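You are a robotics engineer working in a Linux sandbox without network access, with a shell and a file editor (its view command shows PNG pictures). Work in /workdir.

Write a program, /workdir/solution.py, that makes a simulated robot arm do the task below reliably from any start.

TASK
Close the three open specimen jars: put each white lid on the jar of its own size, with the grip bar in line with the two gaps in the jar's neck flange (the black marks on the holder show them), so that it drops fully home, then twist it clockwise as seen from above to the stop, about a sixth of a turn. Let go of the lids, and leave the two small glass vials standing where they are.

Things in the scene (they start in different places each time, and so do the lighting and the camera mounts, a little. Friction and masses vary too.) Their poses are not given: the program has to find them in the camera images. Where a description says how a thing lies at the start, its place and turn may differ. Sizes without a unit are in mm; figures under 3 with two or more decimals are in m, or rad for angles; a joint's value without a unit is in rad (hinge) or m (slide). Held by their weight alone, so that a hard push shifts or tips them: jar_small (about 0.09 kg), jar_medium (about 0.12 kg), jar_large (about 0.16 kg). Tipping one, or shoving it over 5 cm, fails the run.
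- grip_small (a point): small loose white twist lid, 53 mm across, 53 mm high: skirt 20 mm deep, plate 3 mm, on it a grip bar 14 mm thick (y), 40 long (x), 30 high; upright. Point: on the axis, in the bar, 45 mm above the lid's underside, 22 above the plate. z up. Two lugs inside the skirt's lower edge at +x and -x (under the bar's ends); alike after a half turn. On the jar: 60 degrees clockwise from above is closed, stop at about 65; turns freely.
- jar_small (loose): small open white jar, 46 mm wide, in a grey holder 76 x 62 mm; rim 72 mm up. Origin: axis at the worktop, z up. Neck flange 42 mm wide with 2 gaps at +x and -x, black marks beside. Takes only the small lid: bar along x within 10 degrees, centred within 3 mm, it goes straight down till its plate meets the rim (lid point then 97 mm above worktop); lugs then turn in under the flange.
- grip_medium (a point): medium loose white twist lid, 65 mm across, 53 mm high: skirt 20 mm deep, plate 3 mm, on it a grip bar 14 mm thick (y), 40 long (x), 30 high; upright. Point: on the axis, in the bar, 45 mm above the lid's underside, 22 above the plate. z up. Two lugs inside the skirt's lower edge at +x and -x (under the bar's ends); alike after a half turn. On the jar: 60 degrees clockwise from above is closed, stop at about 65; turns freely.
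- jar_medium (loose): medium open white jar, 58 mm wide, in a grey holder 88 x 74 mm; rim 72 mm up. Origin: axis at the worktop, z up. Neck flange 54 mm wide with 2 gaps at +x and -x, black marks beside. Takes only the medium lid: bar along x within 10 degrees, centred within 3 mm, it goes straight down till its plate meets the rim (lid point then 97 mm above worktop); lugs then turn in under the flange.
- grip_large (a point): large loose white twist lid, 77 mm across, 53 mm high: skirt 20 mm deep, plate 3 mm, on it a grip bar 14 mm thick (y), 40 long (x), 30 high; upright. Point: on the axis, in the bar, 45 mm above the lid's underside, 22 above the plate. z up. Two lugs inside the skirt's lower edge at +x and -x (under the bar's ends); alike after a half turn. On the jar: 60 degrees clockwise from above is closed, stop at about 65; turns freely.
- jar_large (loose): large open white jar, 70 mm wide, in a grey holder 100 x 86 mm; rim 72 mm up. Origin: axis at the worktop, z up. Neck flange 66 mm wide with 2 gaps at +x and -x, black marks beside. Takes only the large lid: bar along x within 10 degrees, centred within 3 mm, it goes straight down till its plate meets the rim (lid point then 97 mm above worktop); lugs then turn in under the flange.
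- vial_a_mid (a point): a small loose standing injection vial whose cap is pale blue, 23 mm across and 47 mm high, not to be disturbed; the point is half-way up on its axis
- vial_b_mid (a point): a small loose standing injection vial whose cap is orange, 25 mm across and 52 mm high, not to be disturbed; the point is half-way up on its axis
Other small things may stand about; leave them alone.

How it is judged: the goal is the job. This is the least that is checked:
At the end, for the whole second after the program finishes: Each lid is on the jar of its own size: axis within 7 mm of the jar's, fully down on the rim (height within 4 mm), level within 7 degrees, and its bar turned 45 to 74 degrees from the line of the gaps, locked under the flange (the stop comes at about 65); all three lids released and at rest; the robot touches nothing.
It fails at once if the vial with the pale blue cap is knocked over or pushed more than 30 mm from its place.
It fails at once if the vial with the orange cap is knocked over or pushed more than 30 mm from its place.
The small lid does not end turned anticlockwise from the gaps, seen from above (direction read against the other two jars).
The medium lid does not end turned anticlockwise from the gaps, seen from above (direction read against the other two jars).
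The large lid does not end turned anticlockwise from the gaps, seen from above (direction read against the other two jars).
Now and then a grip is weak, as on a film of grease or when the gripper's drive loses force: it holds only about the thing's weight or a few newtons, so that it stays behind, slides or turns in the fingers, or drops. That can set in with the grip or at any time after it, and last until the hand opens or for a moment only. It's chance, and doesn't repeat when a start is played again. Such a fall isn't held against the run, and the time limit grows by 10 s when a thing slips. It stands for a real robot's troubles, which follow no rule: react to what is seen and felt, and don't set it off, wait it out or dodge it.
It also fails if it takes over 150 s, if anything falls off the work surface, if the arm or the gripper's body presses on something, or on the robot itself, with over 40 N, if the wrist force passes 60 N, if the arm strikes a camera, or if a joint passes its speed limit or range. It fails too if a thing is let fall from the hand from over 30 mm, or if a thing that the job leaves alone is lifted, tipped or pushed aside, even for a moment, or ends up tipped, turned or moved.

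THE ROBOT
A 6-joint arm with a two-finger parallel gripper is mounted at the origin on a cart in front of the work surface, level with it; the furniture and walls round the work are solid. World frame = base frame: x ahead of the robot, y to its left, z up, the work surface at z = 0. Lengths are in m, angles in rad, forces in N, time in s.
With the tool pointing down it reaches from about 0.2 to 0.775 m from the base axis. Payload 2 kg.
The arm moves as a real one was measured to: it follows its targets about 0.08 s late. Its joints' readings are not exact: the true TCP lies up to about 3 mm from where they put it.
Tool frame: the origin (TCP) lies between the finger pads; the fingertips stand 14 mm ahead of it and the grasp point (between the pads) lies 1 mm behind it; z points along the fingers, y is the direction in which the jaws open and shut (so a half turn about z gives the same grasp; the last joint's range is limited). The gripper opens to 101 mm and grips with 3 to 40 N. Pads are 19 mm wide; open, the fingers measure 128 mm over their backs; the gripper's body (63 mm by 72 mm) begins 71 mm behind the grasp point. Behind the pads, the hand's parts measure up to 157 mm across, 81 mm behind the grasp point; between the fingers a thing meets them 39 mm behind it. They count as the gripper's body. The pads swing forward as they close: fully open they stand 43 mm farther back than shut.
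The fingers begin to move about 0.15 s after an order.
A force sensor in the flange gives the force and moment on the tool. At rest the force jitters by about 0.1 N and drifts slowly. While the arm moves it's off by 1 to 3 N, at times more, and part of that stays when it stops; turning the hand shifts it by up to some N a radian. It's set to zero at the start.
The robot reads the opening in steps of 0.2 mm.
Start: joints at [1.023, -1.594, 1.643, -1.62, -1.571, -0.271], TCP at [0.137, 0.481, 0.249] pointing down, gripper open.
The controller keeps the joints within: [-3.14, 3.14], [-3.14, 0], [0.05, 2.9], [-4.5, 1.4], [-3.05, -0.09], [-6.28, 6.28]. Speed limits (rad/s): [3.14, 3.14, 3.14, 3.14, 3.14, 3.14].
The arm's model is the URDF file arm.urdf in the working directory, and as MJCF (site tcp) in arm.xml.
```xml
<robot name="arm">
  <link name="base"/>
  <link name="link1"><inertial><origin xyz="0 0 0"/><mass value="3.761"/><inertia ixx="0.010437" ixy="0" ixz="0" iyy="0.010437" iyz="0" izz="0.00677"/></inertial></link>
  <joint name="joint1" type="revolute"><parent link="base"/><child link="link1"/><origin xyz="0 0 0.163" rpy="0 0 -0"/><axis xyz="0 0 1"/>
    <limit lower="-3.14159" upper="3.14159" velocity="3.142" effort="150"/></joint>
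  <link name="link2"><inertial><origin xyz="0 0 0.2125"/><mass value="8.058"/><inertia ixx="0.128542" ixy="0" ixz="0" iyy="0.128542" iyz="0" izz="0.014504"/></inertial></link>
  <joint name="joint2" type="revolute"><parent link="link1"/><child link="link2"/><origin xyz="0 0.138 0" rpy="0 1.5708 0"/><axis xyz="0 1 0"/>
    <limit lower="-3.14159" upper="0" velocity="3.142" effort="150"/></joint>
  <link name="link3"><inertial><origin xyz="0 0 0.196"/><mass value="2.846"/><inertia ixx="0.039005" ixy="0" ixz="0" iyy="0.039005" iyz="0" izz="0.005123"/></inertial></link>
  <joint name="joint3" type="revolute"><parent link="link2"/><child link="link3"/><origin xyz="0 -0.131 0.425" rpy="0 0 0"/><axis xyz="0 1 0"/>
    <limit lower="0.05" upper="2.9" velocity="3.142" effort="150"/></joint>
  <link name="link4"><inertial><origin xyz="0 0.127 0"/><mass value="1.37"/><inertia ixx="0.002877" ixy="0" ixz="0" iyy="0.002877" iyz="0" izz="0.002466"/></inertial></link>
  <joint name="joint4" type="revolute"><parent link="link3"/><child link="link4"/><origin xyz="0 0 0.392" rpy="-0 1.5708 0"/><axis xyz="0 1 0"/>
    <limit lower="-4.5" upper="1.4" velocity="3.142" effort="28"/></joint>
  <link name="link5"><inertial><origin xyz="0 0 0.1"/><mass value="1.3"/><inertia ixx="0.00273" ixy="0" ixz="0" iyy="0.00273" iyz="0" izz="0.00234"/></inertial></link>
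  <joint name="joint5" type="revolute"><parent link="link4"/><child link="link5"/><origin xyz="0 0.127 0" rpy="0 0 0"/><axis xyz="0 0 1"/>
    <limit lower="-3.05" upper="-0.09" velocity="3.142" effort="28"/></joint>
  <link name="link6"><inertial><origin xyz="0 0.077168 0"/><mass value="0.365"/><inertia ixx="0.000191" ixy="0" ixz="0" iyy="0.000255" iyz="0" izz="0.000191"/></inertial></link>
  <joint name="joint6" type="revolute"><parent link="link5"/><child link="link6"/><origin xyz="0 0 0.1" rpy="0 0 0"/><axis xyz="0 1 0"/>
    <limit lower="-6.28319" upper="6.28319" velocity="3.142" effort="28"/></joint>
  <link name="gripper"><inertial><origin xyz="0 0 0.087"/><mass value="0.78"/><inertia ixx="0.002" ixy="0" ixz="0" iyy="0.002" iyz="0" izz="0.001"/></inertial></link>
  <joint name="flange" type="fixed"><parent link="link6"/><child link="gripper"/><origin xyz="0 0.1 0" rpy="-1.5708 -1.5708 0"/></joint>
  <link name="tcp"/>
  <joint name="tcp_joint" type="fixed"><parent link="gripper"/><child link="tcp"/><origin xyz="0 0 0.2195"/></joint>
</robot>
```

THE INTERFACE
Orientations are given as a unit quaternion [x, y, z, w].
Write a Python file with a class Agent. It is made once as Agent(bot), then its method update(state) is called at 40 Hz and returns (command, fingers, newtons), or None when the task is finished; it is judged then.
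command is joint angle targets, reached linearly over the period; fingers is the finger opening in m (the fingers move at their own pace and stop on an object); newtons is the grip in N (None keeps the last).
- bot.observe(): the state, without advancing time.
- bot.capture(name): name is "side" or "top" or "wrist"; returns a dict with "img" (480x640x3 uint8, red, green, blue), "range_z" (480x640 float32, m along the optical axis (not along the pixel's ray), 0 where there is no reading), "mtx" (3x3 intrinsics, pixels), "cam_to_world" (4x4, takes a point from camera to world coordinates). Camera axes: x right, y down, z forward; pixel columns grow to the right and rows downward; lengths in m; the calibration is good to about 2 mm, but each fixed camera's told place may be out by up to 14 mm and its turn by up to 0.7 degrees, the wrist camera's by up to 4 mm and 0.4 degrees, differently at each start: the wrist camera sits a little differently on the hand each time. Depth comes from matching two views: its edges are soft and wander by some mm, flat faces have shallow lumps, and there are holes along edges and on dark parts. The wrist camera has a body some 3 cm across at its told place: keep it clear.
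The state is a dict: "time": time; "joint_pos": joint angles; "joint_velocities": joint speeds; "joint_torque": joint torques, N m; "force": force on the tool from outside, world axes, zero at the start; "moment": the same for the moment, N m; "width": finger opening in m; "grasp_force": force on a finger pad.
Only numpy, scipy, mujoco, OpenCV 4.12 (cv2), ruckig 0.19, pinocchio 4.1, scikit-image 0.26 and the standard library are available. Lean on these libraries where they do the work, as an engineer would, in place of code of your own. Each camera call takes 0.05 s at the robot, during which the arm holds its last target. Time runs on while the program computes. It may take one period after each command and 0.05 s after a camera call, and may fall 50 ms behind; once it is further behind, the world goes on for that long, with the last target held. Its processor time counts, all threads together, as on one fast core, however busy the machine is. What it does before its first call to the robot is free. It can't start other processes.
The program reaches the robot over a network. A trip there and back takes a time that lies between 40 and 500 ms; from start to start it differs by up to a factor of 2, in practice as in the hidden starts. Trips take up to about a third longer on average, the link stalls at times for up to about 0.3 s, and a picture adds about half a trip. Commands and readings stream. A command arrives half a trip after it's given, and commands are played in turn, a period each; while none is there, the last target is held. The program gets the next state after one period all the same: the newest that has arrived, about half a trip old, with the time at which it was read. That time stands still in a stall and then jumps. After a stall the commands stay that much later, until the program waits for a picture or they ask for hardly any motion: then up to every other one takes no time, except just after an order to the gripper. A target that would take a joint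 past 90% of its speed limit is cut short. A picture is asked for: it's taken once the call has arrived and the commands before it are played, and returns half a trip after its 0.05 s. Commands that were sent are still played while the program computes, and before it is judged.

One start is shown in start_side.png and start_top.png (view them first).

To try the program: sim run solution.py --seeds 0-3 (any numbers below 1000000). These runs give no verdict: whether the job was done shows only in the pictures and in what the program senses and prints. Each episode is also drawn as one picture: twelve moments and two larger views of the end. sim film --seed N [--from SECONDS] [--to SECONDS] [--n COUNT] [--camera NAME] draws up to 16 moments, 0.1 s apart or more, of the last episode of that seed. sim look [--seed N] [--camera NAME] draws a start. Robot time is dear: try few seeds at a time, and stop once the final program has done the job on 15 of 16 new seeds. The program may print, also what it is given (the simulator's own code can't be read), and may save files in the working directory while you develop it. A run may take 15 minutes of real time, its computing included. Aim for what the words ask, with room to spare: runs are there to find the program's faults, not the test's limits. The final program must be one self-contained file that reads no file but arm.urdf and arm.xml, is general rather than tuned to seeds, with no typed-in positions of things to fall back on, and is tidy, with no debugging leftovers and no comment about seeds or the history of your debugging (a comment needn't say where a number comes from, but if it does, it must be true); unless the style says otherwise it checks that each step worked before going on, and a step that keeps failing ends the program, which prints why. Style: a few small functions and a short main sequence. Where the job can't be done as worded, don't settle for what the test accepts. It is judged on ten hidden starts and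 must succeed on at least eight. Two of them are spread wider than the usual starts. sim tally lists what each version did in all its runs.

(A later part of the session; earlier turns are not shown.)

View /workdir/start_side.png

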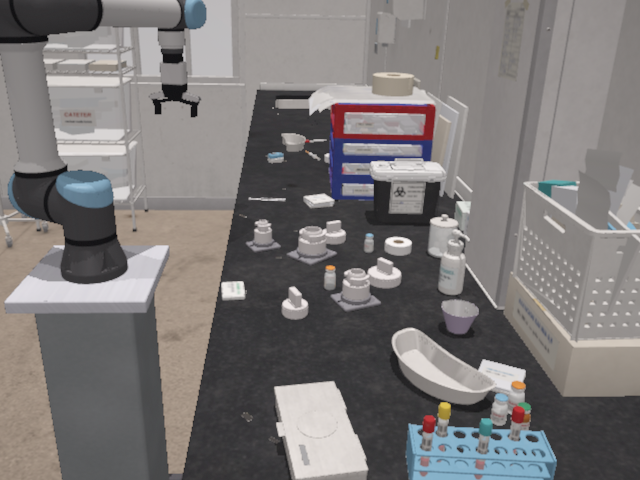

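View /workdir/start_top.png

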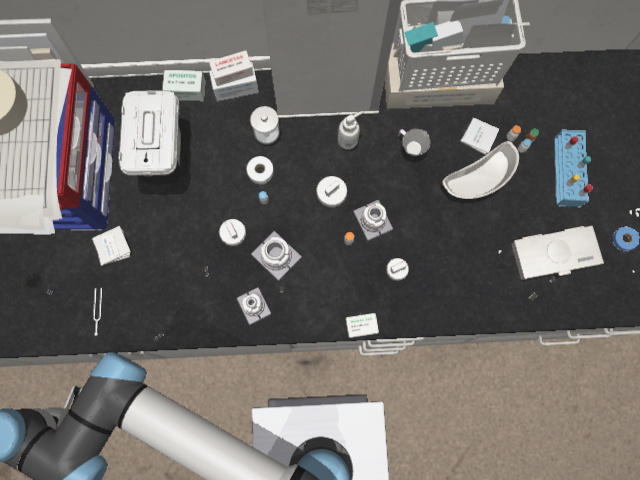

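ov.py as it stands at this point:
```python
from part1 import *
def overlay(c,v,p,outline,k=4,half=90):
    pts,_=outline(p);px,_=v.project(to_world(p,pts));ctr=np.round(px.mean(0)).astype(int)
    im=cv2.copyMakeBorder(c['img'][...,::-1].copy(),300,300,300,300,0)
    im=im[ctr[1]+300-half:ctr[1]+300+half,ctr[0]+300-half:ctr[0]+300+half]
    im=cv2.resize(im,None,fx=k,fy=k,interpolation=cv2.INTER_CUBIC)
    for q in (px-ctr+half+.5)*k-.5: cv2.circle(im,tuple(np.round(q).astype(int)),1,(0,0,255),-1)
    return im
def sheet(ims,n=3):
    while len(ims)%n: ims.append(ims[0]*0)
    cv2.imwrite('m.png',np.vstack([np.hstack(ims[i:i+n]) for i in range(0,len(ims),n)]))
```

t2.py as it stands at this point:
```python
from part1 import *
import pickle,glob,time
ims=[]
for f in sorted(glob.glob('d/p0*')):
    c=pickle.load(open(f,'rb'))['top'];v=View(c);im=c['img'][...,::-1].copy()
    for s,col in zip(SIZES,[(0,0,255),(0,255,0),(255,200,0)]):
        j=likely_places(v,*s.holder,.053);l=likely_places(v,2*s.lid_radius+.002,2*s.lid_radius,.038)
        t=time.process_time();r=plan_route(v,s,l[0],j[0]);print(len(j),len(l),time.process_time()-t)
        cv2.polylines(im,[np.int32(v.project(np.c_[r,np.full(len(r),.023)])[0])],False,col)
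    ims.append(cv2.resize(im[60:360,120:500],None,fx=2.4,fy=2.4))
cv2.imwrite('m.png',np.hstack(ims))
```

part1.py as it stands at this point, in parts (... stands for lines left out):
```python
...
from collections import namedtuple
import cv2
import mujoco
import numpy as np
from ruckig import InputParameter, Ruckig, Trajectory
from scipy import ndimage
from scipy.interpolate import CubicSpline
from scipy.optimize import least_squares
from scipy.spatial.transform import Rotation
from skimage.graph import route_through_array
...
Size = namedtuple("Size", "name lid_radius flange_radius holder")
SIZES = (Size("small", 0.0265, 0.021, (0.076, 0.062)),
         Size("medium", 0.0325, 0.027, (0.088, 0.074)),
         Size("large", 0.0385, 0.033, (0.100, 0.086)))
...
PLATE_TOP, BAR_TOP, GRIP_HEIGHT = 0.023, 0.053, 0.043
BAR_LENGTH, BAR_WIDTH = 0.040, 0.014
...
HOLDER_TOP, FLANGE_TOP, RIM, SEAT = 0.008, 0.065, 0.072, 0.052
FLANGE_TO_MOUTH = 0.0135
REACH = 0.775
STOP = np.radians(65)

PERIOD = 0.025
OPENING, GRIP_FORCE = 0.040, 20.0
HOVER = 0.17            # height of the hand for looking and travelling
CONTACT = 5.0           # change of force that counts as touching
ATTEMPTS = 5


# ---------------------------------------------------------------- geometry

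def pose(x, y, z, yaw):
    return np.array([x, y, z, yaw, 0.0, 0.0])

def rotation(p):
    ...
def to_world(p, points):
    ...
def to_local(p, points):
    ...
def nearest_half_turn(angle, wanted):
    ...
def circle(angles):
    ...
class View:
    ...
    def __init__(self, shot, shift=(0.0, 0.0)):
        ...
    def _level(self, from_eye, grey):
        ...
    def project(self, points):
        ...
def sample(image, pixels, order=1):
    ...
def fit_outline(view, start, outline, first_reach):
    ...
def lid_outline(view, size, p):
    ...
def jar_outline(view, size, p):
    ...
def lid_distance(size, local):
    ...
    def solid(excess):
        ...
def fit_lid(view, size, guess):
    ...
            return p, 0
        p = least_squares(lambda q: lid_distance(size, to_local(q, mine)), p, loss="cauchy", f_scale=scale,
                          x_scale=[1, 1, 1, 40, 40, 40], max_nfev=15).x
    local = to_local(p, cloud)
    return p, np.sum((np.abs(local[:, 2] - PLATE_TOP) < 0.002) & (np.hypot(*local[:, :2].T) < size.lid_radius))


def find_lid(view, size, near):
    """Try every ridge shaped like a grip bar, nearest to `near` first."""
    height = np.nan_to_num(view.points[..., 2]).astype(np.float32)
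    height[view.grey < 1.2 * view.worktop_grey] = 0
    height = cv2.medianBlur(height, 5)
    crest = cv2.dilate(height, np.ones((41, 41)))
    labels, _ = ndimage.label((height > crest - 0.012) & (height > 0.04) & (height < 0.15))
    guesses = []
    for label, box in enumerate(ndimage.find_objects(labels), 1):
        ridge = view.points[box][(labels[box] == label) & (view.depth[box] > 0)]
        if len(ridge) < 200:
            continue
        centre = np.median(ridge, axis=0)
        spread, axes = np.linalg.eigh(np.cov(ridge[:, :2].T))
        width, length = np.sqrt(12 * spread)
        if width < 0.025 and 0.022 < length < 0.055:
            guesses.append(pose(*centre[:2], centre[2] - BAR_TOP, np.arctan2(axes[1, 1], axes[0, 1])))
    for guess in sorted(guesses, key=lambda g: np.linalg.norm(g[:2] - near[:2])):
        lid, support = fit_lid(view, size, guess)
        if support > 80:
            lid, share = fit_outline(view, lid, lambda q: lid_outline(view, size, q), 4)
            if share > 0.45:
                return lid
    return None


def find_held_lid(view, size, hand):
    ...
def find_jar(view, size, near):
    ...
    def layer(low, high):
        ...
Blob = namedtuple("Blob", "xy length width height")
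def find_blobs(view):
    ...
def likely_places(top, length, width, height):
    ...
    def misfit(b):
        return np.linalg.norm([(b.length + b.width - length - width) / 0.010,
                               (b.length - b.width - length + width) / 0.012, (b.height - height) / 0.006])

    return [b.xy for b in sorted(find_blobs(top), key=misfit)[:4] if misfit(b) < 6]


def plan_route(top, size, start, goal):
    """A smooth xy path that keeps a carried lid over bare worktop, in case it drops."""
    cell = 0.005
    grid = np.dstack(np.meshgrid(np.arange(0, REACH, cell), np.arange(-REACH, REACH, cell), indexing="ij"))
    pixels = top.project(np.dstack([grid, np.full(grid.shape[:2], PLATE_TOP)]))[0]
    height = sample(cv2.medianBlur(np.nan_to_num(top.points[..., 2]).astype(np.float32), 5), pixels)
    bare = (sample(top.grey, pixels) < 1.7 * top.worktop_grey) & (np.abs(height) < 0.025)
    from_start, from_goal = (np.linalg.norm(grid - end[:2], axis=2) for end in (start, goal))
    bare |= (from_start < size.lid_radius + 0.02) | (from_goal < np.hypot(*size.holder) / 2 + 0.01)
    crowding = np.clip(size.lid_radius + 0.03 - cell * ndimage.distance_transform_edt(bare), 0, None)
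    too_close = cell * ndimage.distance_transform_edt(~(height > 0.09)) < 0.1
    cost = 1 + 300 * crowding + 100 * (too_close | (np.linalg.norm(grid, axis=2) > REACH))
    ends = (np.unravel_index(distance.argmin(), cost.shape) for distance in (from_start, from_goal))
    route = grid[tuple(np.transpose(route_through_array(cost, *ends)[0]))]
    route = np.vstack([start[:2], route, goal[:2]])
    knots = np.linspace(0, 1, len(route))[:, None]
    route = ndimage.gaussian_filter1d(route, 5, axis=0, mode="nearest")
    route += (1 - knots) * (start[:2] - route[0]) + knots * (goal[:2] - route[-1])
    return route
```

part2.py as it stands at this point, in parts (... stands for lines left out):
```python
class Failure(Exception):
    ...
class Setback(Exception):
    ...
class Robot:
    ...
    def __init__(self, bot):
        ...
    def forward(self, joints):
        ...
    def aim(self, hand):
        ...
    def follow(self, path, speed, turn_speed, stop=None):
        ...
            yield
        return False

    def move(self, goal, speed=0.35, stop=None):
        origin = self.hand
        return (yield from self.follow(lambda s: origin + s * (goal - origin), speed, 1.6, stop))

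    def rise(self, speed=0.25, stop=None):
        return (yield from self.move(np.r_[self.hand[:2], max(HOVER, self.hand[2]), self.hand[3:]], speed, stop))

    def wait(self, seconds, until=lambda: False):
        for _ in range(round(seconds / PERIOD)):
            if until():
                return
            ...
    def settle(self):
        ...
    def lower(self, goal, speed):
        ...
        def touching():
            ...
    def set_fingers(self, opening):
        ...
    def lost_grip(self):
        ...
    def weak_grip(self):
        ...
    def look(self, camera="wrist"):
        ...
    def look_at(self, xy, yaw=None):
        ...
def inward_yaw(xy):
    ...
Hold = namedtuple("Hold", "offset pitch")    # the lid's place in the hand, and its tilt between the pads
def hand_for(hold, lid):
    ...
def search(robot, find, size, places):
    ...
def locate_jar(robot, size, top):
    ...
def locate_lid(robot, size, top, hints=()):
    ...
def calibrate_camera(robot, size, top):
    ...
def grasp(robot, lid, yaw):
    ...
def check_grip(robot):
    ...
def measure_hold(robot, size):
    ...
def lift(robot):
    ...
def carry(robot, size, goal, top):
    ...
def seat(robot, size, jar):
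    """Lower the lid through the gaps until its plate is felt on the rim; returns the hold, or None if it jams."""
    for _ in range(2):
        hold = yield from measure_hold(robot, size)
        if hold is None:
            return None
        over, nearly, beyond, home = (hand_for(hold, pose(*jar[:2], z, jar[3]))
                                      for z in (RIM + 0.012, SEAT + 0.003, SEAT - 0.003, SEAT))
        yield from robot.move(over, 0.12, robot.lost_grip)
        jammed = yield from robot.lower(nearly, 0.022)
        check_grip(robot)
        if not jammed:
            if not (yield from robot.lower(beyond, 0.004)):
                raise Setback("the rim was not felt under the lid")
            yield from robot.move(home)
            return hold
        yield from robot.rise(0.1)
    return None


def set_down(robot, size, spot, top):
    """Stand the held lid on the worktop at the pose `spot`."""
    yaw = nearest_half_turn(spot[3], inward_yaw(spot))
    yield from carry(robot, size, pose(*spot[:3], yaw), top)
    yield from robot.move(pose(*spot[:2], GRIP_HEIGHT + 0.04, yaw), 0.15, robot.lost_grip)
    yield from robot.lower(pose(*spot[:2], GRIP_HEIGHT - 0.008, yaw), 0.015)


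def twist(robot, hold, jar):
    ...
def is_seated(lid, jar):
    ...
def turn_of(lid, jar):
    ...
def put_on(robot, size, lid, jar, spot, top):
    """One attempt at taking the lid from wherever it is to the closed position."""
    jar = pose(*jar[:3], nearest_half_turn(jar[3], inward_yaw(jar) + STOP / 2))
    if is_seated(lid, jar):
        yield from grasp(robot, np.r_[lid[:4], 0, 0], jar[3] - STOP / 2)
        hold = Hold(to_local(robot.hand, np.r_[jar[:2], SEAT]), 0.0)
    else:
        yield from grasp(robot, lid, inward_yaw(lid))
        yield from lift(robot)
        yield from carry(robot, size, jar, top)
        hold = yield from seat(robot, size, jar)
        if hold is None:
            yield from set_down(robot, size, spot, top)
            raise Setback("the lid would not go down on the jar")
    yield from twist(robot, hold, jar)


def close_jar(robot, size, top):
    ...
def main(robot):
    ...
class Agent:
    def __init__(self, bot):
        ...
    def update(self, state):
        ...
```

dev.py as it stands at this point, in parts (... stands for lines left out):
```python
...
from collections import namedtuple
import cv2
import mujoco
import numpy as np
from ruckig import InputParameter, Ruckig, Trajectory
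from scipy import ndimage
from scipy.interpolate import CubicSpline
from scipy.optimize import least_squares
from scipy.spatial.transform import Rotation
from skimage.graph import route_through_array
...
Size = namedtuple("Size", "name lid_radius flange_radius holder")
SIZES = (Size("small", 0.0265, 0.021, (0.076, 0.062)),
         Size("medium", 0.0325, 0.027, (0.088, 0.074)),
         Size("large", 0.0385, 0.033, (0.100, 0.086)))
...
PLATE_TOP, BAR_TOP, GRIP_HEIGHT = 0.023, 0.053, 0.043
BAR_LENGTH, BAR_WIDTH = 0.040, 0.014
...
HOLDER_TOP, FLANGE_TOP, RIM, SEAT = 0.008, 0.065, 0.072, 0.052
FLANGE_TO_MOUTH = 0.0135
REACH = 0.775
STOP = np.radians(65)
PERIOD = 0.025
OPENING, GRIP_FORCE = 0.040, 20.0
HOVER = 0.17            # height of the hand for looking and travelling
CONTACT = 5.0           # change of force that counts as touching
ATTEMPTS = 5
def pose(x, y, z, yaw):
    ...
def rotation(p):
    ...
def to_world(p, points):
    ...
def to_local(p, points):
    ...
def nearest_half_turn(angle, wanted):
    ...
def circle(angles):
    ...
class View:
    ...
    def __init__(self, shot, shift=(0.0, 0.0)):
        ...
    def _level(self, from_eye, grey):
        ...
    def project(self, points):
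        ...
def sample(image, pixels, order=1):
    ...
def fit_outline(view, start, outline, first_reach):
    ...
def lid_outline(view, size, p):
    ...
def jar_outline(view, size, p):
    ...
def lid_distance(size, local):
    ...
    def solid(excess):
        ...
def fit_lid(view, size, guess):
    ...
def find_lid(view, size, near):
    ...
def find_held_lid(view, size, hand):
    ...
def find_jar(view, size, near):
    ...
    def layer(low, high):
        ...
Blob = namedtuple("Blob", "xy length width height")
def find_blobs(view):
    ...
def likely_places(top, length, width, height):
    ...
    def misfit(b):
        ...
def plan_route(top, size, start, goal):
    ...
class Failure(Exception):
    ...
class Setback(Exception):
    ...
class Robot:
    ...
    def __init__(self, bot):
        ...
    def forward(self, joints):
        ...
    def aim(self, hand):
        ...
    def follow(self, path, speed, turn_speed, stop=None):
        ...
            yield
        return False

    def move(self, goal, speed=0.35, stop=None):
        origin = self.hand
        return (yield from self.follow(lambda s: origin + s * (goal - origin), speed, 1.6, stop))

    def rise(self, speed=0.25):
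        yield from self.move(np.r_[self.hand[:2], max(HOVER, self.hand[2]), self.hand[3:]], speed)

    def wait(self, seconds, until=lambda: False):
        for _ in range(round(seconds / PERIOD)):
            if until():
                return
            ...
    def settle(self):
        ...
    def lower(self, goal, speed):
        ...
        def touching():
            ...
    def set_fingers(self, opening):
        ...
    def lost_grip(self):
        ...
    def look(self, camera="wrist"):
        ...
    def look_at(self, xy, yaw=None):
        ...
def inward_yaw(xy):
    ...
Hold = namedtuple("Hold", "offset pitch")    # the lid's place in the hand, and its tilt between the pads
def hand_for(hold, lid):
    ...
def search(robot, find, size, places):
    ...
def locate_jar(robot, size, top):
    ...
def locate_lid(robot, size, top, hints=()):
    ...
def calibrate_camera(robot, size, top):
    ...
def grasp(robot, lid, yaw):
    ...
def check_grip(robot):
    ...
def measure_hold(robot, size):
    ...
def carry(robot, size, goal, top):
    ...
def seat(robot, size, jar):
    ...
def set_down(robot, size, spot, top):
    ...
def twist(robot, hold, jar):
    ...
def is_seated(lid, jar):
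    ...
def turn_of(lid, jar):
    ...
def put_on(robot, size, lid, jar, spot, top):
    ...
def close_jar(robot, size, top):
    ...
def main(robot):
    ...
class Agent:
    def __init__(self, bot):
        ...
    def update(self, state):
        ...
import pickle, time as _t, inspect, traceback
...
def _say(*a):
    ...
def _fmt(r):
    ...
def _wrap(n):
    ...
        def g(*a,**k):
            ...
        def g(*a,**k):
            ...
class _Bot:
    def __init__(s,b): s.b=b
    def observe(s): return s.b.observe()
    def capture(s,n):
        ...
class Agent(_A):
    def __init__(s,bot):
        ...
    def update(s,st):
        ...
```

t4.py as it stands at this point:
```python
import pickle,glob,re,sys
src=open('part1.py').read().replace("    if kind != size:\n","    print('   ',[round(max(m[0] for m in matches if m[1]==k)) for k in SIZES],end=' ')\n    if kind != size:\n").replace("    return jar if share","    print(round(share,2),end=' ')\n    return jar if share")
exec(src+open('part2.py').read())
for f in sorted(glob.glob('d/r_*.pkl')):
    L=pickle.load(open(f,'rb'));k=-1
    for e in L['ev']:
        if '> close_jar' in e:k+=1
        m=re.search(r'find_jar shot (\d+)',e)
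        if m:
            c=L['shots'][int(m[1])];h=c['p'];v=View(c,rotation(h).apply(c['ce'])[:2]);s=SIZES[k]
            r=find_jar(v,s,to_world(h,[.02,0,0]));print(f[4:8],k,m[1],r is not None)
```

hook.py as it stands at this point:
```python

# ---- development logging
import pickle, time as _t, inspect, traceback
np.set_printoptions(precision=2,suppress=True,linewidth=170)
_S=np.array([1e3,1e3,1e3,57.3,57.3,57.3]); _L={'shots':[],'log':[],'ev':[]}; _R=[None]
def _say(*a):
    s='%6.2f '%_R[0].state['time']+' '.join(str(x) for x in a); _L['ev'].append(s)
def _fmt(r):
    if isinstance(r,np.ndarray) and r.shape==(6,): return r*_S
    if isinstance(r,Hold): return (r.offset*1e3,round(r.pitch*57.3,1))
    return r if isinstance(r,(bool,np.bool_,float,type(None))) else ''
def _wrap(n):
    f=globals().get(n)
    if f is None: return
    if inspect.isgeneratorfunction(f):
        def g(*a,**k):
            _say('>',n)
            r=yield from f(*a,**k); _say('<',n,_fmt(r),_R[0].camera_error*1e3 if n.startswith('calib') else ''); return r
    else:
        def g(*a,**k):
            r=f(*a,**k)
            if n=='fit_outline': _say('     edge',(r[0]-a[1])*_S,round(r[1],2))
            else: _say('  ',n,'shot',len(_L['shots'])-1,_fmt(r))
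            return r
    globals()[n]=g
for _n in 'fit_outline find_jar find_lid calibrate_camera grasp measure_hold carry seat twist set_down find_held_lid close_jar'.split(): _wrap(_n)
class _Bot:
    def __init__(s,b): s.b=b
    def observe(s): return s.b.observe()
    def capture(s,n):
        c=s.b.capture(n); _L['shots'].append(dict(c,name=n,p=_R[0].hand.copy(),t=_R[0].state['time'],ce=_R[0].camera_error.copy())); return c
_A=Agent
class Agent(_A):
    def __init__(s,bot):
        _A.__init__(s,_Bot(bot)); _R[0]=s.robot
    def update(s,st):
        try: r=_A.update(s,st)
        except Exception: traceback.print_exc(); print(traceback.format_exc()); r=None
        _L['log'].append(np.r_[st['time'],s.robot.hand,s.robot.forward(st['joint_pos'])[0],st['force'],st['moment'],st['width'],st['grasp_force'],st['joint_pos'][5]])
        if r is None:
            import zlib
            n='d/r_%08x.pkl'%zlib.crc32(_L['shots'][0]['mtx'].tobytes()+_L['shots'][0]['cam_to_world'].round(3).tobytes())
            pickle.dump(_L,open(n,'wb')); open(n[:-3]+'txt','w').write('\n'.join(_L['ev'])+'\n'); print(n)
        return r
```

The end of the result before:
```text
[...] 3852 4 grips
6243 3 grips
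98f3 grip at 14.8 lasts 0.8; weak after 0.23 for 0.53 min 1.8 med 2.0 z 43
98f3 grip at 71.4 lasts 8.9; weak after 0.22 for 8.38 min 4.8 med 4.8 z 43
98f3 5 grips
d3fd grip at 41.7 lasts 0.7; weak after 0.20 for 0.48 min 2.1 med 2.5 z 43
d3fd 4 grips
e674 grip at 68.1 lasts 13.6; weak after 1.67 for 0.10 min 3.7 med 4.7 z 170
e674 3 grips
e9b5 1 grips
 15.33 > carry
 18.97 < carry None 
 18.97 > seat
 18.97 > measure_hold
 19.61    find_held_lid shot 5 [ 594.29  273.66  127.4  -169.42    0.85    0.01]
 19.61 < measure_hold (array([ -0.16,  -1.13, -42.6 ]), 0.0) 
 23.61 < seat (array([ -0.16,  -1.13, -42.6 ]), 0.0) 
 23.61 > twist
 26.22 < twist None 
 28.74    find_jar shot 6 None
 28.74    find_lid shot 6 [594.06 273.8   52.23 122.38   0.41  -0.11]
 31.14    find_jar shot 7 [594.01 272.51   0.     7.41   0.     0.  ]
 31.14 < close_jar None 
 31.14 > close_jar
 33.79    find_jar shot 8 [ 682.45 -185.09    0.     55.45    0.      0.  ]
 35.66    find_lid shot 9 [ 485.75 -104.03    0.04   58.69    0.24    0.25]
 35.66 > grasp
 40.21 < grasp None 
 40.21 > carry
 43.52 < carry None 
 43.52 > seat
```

```bash
cd /workdir; python3 - <<'E'
s=open('part1.py').read()
s=s.replace('''def find_lid(view''','''def looks_like_lid(view, size, p):
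    """Whether the depth picture shows both the plate and the top of the bar where the pose puts them."""
    plate = np.vstack([circle(np.arange(0, 2 * np.pi, 0.15)) * size.lid_radius * k for k in (0.7, 0.85)])
    bar = np.outer(np.linspace(-0.35, 0.35, 15), [BAR_LENGTH, 0, 0])
    for face in (plate + [0, 0, PLATE_TOP], bar + [0, 0, BAR_TOP]):
        pixels, depth = view.project(to_world(p, face))
        behind = sample(view.depth, pixels, order=0) - depth
        if np.mean(np.abs(behind) < 0.003) < 0.55 or np.mean(behind > 0.006) > 0.1:
            return False
    return True


def find_lid(view''')
s=s.replace("        if support > 80:\n            lid, share","        if support > 80 and np.hypot(*lid[4:]) < np.radians(40) and looks_like_lid(view, size, lid):\n            lid, share")
s=s[:s.index('def plan_route')]+'''# ---------------------------------------------------------------- route

def obstacle_map(top, size, spot, jar):
    """For each cell of GRID, a safe bound on the height of what stands there (0 on bare worktop).

    The lid's own `spot` counts as bare, and lines the top picture up with the wrist camera's measurements.
    """
    error = min((blob.xy - spot[:2] for blob in find_blobs(top)), key=np.linalg.norm)
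    cells = np.dstack([GRID + np.clip(error, -0.025, 0.025), np.full(GRID.shape[:2], PLATE_TOP)])
    pixels = top.project(cells)[0]
    height = sample(cv2.medianBlur(np.nan_to_num(top.points[..., 2]).astype(np.float32), 5), pixels)
    bright = sample(cv2.dilate(top.grey, np.ones((2, 2))), pixels) > 1.7 * top.worktop_grey
    # This camera's depth rounds off small things, so it only sorts them: jar (perhaps closed), or lid or vial.
    tops = np.select([height > 0.09, height > 0.047, bright | ~(np.abs(height) < 0.025)],
                     [TALL, SEAT + BAR_TOP, BAR_TOP], 0.0)
    tops[np.linalg.norm(GRID - spot[:2], axis=2) < size.lid_radius + 0.015] = 0
    in_jar = to_local(jar, np.dstack([GRID, tops]).reshape(-1, 3))[:, :2].reshape(GRID.shape)
    tops[(np.abs(in_jar) < np.array(size.holder) / 2 + 0.012).all(axis=2)] = HOLDER_TOP
    tops[np.linalg.norm(in_jar, axis=2) < size.flange_radius + 0.003] = RIM
    return tops


def plan_route(tops, size, start, goal):
    """Evenly spaced points for the lid's underside: low and over bare worktop, so that a drop does no harm."""
    def distance_to(mask):
        return CELL * ndimage.distance_transform_edt(~mask)

    room = size.lid_radius + 0.018
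    crowding = np.clip(room + 0.015 - distance_to((tops > 0) & (tops != RIM) & (tops != HOLDER_TOP)), 0, None)
    barred = (distance_to(tops == TALL) < 0.12) | (np.linalg.norm(GRID, axis=2) > REACH)
    ends = (np.unravel_index(np.linalg.norm(GRID - end[:2], axis=2).argmin(), tops.shape) for end in (start, goal))
    cells = route_through_array(1 + 300 * crowding + 100 * barred, *ends)[0]
    xy = np.vstack([start[:2], GRID[tuple(np.transpose(cells))], goal[:2]])
    xy = ndimage.gaussian_filter1d(xy, 4, axis=0, mode="nearest")
    xy += np.linspace(start[:2] - xy[0], goal[:2] - xy[-1], len(xy))

    needed = CLEARANCE + np.array([tops[np.linalg.norm(GRID - p, axis=2) < room].max() for p in xy])
    along = np.r_[0, np.cumsum(np.linalg.norm(np.diff(xy, axis=0), axis=1))]
    ramps = needed - 2 * np.abs(along[:, None] - along)
    route = np.c_[xy, ramps.max(axis=1)]
    along = np.r_[0, np.cumsum(np.linalg.norm(np.diff(route, axis=0), axis=1) + 1e-6)]
    even = np.linspace(0, along[-1], int(along[-1] / CELL) + 4)
    route = np.transpose([np.interp(even, along, column) for column in route.T])
    padded = np.pad(route, ((8, 8), (0, 0)), mode="reflect", reflect_type="odd")
    return ndimage.gaussian_filter1d(padded, 2, axis=0)[8:-8]
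'''
s=s.replace('''ATTEMPTS = 5
''','''CLEARANCE = 0.015       # under a carried lid
TALL = 0.13             # stands in for the height of anything taller than a closed jar
ATTEMPTS = 5

CELL = 0.005
GRID = np.dstack(np.meshgrid(np.arange(0, REACH + 0.15, CELL), np.arange(-REACH, REACH, CELL), indexing="ij"))
''')
open('part1.py','w').write(s)

s=open('part2.py').read()
a=s.index('def lift(');b=s.index('def seat(')
s=s[:a]+'''def carry(robot, size, goal, tops, slack=0.0):
    """Take the lid to just above whatever is at `goal`, with `slack` to spare for a lid that has slid down.

    Without slack, a fading pad force stops the hand; the lid is then set down if there is room for that.
    """
    stop = robot.lost_grip if slack else robot.weak_grip
    route = plan_route(tops, size, robot.hand, goal) + [0, 0, GRIP_HEIGHT + slack]
    route[0, 2] = max(route[0, 2], robot.hand[2] + CLEARANCE * (not slack))
    curve = CubicSpline(np.linspace(0, 1, len(route)), route)
    origin, turn = robot.hand, np.r_[goal[3], 0, 0] - robot.hand[3:]
    if (yield from robot.move(np.r_[route[0], origin[3:]], 0.12, stop)):
        stand = origin
    elif (yield from robot.follow(lambda s: np.r_[curve(s), origin[3:] + s * turn], 0.16, 1.4, stop)):
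        low = robot.hand[2] < GRIP_HEIGHT + CLEARANCE + 0.003
        stand = np.r_[robot.hand[:2], GRIP_HEIGHT, robot.hand[3:]] if low else None
    else:
        return
    yield from robot.settle()
    check_grip(robot)
    if stand is None:
        return (yield from carry(robot, size, goal, tops, 0.02))
    yield from robot.lower(stand, 0.03)
    raise Setback("the grip weakened, so the lid was set down")


'''+s[b:]
s=s.replace('''def set_down(robot, size, spot, top):''','''def set_down(robot, size, spot, tops):''').replace("pose(*spot[:3], yaw), top)","pose(*spot[:3], yaw), tops, 0.02)")
s=s.replace("    yield from robot.move(pose(*spot[:2], GRIP_HEIGHT + 0.04, yaw), 0.15, robot.lost_grip)\n","").replace("GRIP_HEIGHT - 0.008, yaw), 0.015)","GRIP_HEIGHT - 0.008, yaw), 0.025)")
s=s.replace('''        yield from grasp(robot, lid, inward_yaw(lid))
        yield from lift(robot)
        yield from carry(robot, size, jar, top)
''','''        tops = obstacle_map(top, size, spot, jar)
        yield from grasp(robot, lid, inward_yaw(lid))
        yield from carry(robot, size, jar, tops)
''').replace("set_down(robot, size, spot, top)\n","set_down(robot, size, spot, tops)\n")
s=s.replace("def rise(self, speed=0.25, stop=None):\n        return (yield from self.move(np.r_[self.hand[:2], max(HOVER, self.hand[2]), self.hand[3:]], speed, stop))","def rise(self, speed=0.25):\n        yield from self.move(np.r_[self.hand[:2], max(HOVER, self.hand[2]), self.hand[3:]], speed)")
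s=s.replace("(RIM + 0.012, SEAT","(RIM + CLEARANCE, SEAT")
open('part2.py','w').write(s)
E
cat > t2.py <<'E'
import pickle,glob,re,time
exec(open('part1.py').read()+open('part2.py').read())
ims=[]
for f in sorted(glob.glob('old/r_*.pkl')+glob.glob('d/r_*.pkl')):
    L=pickle.load(open(f,'rb'));c=L['shots'][0];top=View(c);im=cv2.resize(c['img'][90:340,150:480,::-1],None,fx=2,fy=2);k=-1;jar=spot=None;pr=np.zeros((140,660,3),np.uint8)
    for e in L['ev']:
        if '> close_jar' in e:k+=1;jar=spot=None
        m=re.search(r'find_(jar|lid) shot (\d+) \[(.*)\]',e)
        if m and k>=0:
            p=np.array(m[3].split(),float)/[1e3,1e3,1e3,57.3,57.3,57.3]
            if m[1]=='jar' and jar is None:jar=p
            if m[1]=='lid' and spot is None:
                spot=p;t=time.process_time();tops=obstacle_map(top,SIZES[k],spot,jar);r=plan_route(tops,SIZES[k],spot,jar);dt=time.process_time()-t
                col=[(0,0,255),(0,255,0),(255,200,0)][k]
                cv2.polylines(im,[np.int32((top.project(np.c_[r[:,:2],np.full(len(r),.023)])[0]-[150,90])*2)],False,col)
                cv2.polylines(pr,[np.int32(np.c_[np.arange(len(r))*3.5,139-r[:,2]*1e3])],False,col)
    ims.append(np.vstack([im,pr]))
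print(dt)
from ov import sheet
sheet(ims[:9])
E
python3 t2.py
cat > t5.py <<'E'
import pickle,glob,re,sys
src=open('part1.py').read().replace("        if np.mean(np.abs(behind)","        Q.append((round(float(np.mean(np.abs(behind)<.003)),2),round(float(np.mean(behind>.006)),2)))\n        if np.mean(np.abs(behind)")
exec(src+open('part2.py').read());Q=[]
for f in sorted(glob.glob('old/r_*.pkl')+glob.glob('d/r_*.pkl')):
    L=pickle.load(open(f,'rb'));k=0;n=0
    for e in L['ev']:
        if '> close_jar' in e:k=n;n+=1
        m=re.search(r'find_lid shot (\d+) (.)',e)
        if m and n+('close_jar' in ''.join(L['ev'])):
            c=L['shots'][int(m[1])];h=c['p'];v=View(c,rotation(h).apply(c['ce'])[:2]);Q.clear()
            r=find_lid(v,SIZES[k],to_world(h,[.02,0,0]))
            if (r is None)!=(m[2]=='N') or (r is not None and (Q[-2][0]<.72 or Q[-1][0]<.8 or Q[-2][1]>.03)) or r is None:print(f[-12:-8],k,m[1],m[2],r is not None,Q)
E
python3 t5.py
```

View /workdir/m.png

```text
0.1581449389999996
3c35 0 1 [ True [(0.71, 0.0), (1.0, 0.0)]
3c35 0 2 [ True [(0.67, 0.0), (1.0, 0.0)]
3c35 0 4 [ True [(0.71, 0.0), (1.0, 0.0)]
3c35 1 10 N False [(0.24, 0.15)]
3c35 1 11 N False [(0.4, 0.21), (0.25, 0.08), (0.74, 0.0), (1.0, 0.0)]
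3c35 1 12 N False [(0.62, 0.0), (1.0, 0.0)]
3c35 1 14 N False []
3c35 1 15 N False [(0.83, 0.0), (1.0, 0.0)]
3c35 1 16 N False []
3c35 1 17 [ False [(0.38, 0.21), (0.27, 0.06), (0.76, 0.0), (1.0, 0.0)]
3c35 1 18 N False []
aa25 0 1 [ False [(0.54, 0.0)]
aa25 0 4 [ True [(0.58, 0.0), (1.0, 0.0)]
aa25 0 5 N False [(0.54, 0.0)]
aa25 0 6 N False [(0.64, 0.0), (0.8, 0.07)]
aa25 0 7 N False []
aa25 0 9 N False []
aa25 0 10 N False [(0.82, 0.0), (1.0, 0.0)]
aa25 0 11 N False []
aa25 0 12 N False [(0.67, 0.0), (0.73, 0.2)]
0c66 0 1 [ True [(0.61, 0.0), (1.0, 0.0)]
0c66 0 4 [ True [(0.64, 0.0), (1.0, 0.0)]
3852 0 1 [ True [(0.69, 0.0), (1.0, 0.0)]
3852 0 2 [ True [(0.71, 0.0), (1.0, 0.0)]
3852 0 4 [ True [(0.67, 0.0), (1.0, 0.0)]
98f3 0 2 [ True [(0.64, 0.0), (1.0, 0.0)]
98f3 0 5 N False []
d3fd 0 1 [ True [(0.62, 0.0), (1.0, 0.0)]
d3fd 0 4 [ True [(0.65, 0.0), (1.0, 0.0)]
d3fd 1 9 N False []
e674 0 2 [ True [(0.58, 0.0), (1.0, 0.0)]
e9b5 0 2 [ True [(0.62, 0.0), (1.0, 0.0)]
```

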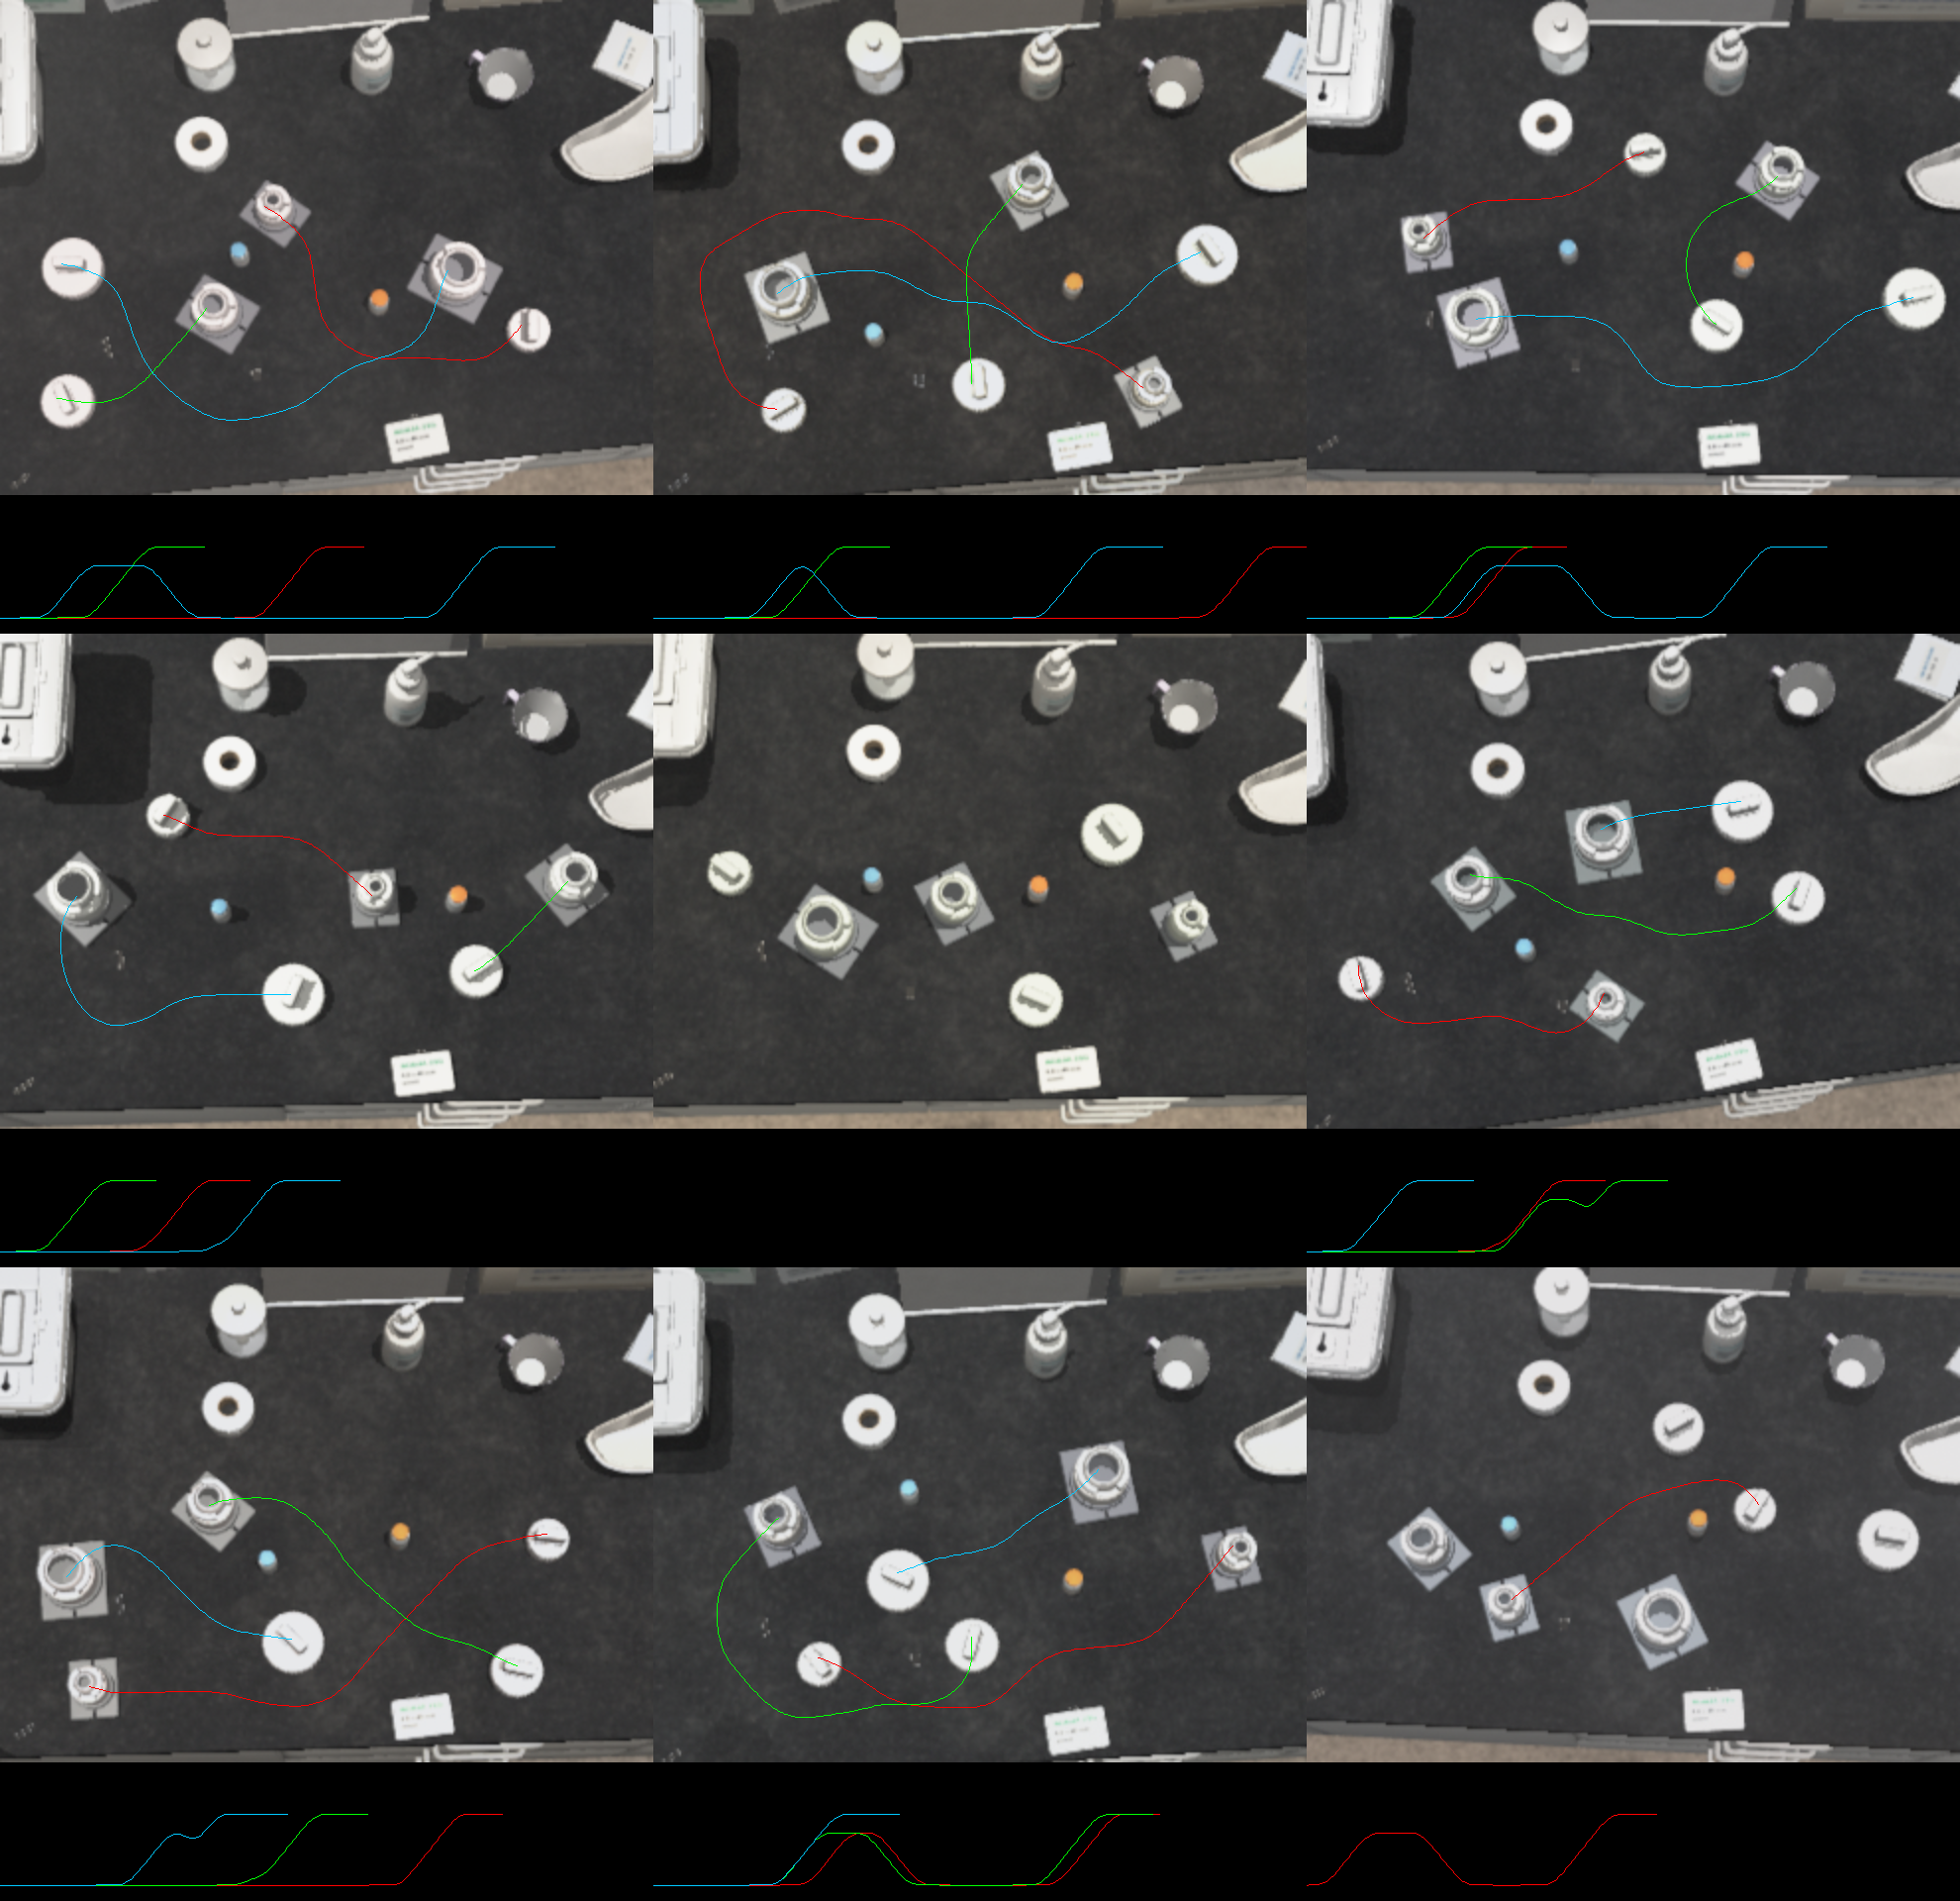

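```bash
cd /workdir; python3 - <<'E'
s=open('part1.py').read()
s=s.replace("plate = np.vstack([circle(np.arange(0, 2 * np.pi, 0.15)) * size.lid_radius * k for k in (0.7, 0.85)])","plate = circle(np.arange(0, 2 * np.pi, 0.1)) * size.lid_radius * 0.85").replace("< 0.003) < 0.55","< 0.003) < 0.5")
s=s.replace("    bright = sample(cv2.dilate(top.grey, np.ones((2, 2))), pixels)","    without_specks = cv2.morphologyEx(top.grey, cv2.MORPH_OPEN, np.ones((3, 3)))\n    bright = sample(cv2.dilate(without_specks, np.ones((3, 3))), pixels)")
open('part1.py','w').write(s)
s=open('hook.py').read()
s=s.replace("if r is None:\n            import zlib","if r is None or (st['time']>148 and not _L.get('sv') and not _L.update(sv=1)):\n            import zlib")
open('hook.py','w').write(s)
E
python3 t5.py | grep -v " N False"; python3 t2.py
cat > drop.py <<'E'

# ---- induced faults during each lid's first carry
_B=Agent; _rng=np.random.default_rng(); _D={'n':None,'done':set(),'weak':False}
_carry=carry
def carry(robot,size,goal,tops,slack=0.0):
    g=_carry(robot,size,goal,tops,slack)
    if size.name in _D['done']:
        return (yield from g)
    _D['done'].add(size.name)
    d0=np.linalg.norm(robot.hand[:2]-goal[:2]); d=_rng.choice([_rng.uniform(.12,max(d0,.13)),_rng.uniform(.06,.12),_rng.uniform(0.001,.04)]); fired=False
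    mode=_rng.choice(['drop','drop','weak'])
    for _ in g:
        if not fired and np.linalg.norm(robot.hand[:2]-goal[:2])<d:
            fired=True; print(mode,size.name,round(d,3),'z',round(robot.hand[2]-GRIP_HEIGHT,3),round(robot.state['time'],1))
            if mode=='drop': _D['n']=0
            else: _D['weak']=True
        yield
class Agent(_B):
    def update(s,st):
        if s.robot.opening>0: _D['weak']=False
        if _D['weak']: st=dict(st,grasp_force=4.0)
        r=_B.update(s,st)
        if r is not None and _D['n'] is not None:
            _D['n']+=1
            if _D['n']<9: return r[0],0.018,r[2]
        return r
_cj=close_jar
def close_jar(robot,size,top):
    try: yield from _cj(robot,size,top)
    except Failure as e: print('FAILED',e)
E
mv d/r_* old; cat part1.py part2.py hook.py drop.py > devdrop.py; time sim run devdrop.py --seeds 12-15
```

```text
3c35 1 17 [ False [(0.37, 0.25), (0.22, 0.11), (0.81, 0.0), (1.0, 0.0)]
aa25 0 1 [ True [(0.71, 0.0), (1.0, 0.0)]
d3fd 0 1 [ True [(0.71, 0.0), (1.0, 0.0)]
e674 0 2 [ True [(0.7, 0.0), (1.0, 0.0)]
0.12972802600000044
seed 12: ran (100.91 s, 1.43 s of it while the program computed)
  peaks (forces smoothed over 0.04 s; joint_speed as a share of its limit): {'wrist_N': 13.98, 'joint_speed': 0.64}
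  printed:
    drop small 0.076 z 0.07 16.1
    small lid: the lid slipped out of the fingers
    small jar closed, lid turned 62 degrees
    weak medium 0.126 z -0.0 45.6
    medium lid: the grip weakened, so the lid was set down
    medium jar closed, lid turned 63 degrees
    weak large 0.179 z 0.015 76.2
    large lid: the grip weakened, so the lid was set down
    large jar closed, lid turned 63 degrees
    d/r_89cd0545.pkl
seed 13: ran (101.93 s, 1.4 s of it while the program computed)
  peaks (forces smoothed over 0.04 s; joint_speed as a share of its limit): {'wrist_N': 20.83, 'joint_speed': 0.59}
  printed:
    weak small 0.139 z 0.015 15.9
    small lid: the grip weakened, so the lid was set down
    small jar closed, lid turned 64 degrees
    drop medium 0.005 z 0.087 49.1
    medium lid: the lid slipped out of the fingers
    FAILED the medium lid was not found with its bar up
    weak large 0.188 z 0.015 77.5
    large lid: the grip weakened, so the lid was set down
    large jar closed, lid turned 64 degrees
    d/r_e88e32a6.pkl
seed 14: ran (101.55 s, 1.33 s of it while the program computed)
  peaks (forces smoothed over 0.04 s; joint_speed as a share of its limit): {'wrist_N': 12.59, 'joint_speed': 0.65}
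  printed:
    weak small 0.002 z 0.087 17.1
    small jar closed, lid turned 62 degrees
    drop medium 0.07 z 0.086 42.4
    medium lid: the lid slipped out of the fingers
    FAILED the medium lid was not found with its bar up
    drop large 0.115 z 0.032 78.3
    large lid: the lid slipped out of the fingers
    large jar closed, lid turned 62 degrees
    d/r_6d09f2bb.pkl
seed 15: ran (102.93 s, 1.57 s of it while the program computed)
  peaks (forces smoothed over 0.04 s; joint_speed as a share of its limit): {'wrist_N': 16.75, 'joint_speed': 0.66}
  printed:
    drop small 0.009 z 0.087 17.6
    small lid: the lid slipped out of the fingers
    FAILED the small lid was not found with its bar up
    medium lid: the grip weakened, so the lid was set down
    medium jar closed, lid turned 64 degrees
    weak large 0.189 z 0.015 78.5
    large lid: the grip weakened, so the lid was set down
    large jar closed, lid turned 62 degrees
    d/r_c168678d.pkl
seed 12 drawn, picture: /workdir/pics/film_18_12.png
seed 13 drawn, picture: /workdir/pics/film_18_13.png
seed 14 drawn, picture: /workdir/pics/film_18_14.png
seed 15 drawn, picture: /workdir/pics/film_18_15.png
4 run

real	2m34.025s
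user	0m0.024s
sys	0m0.012s
```

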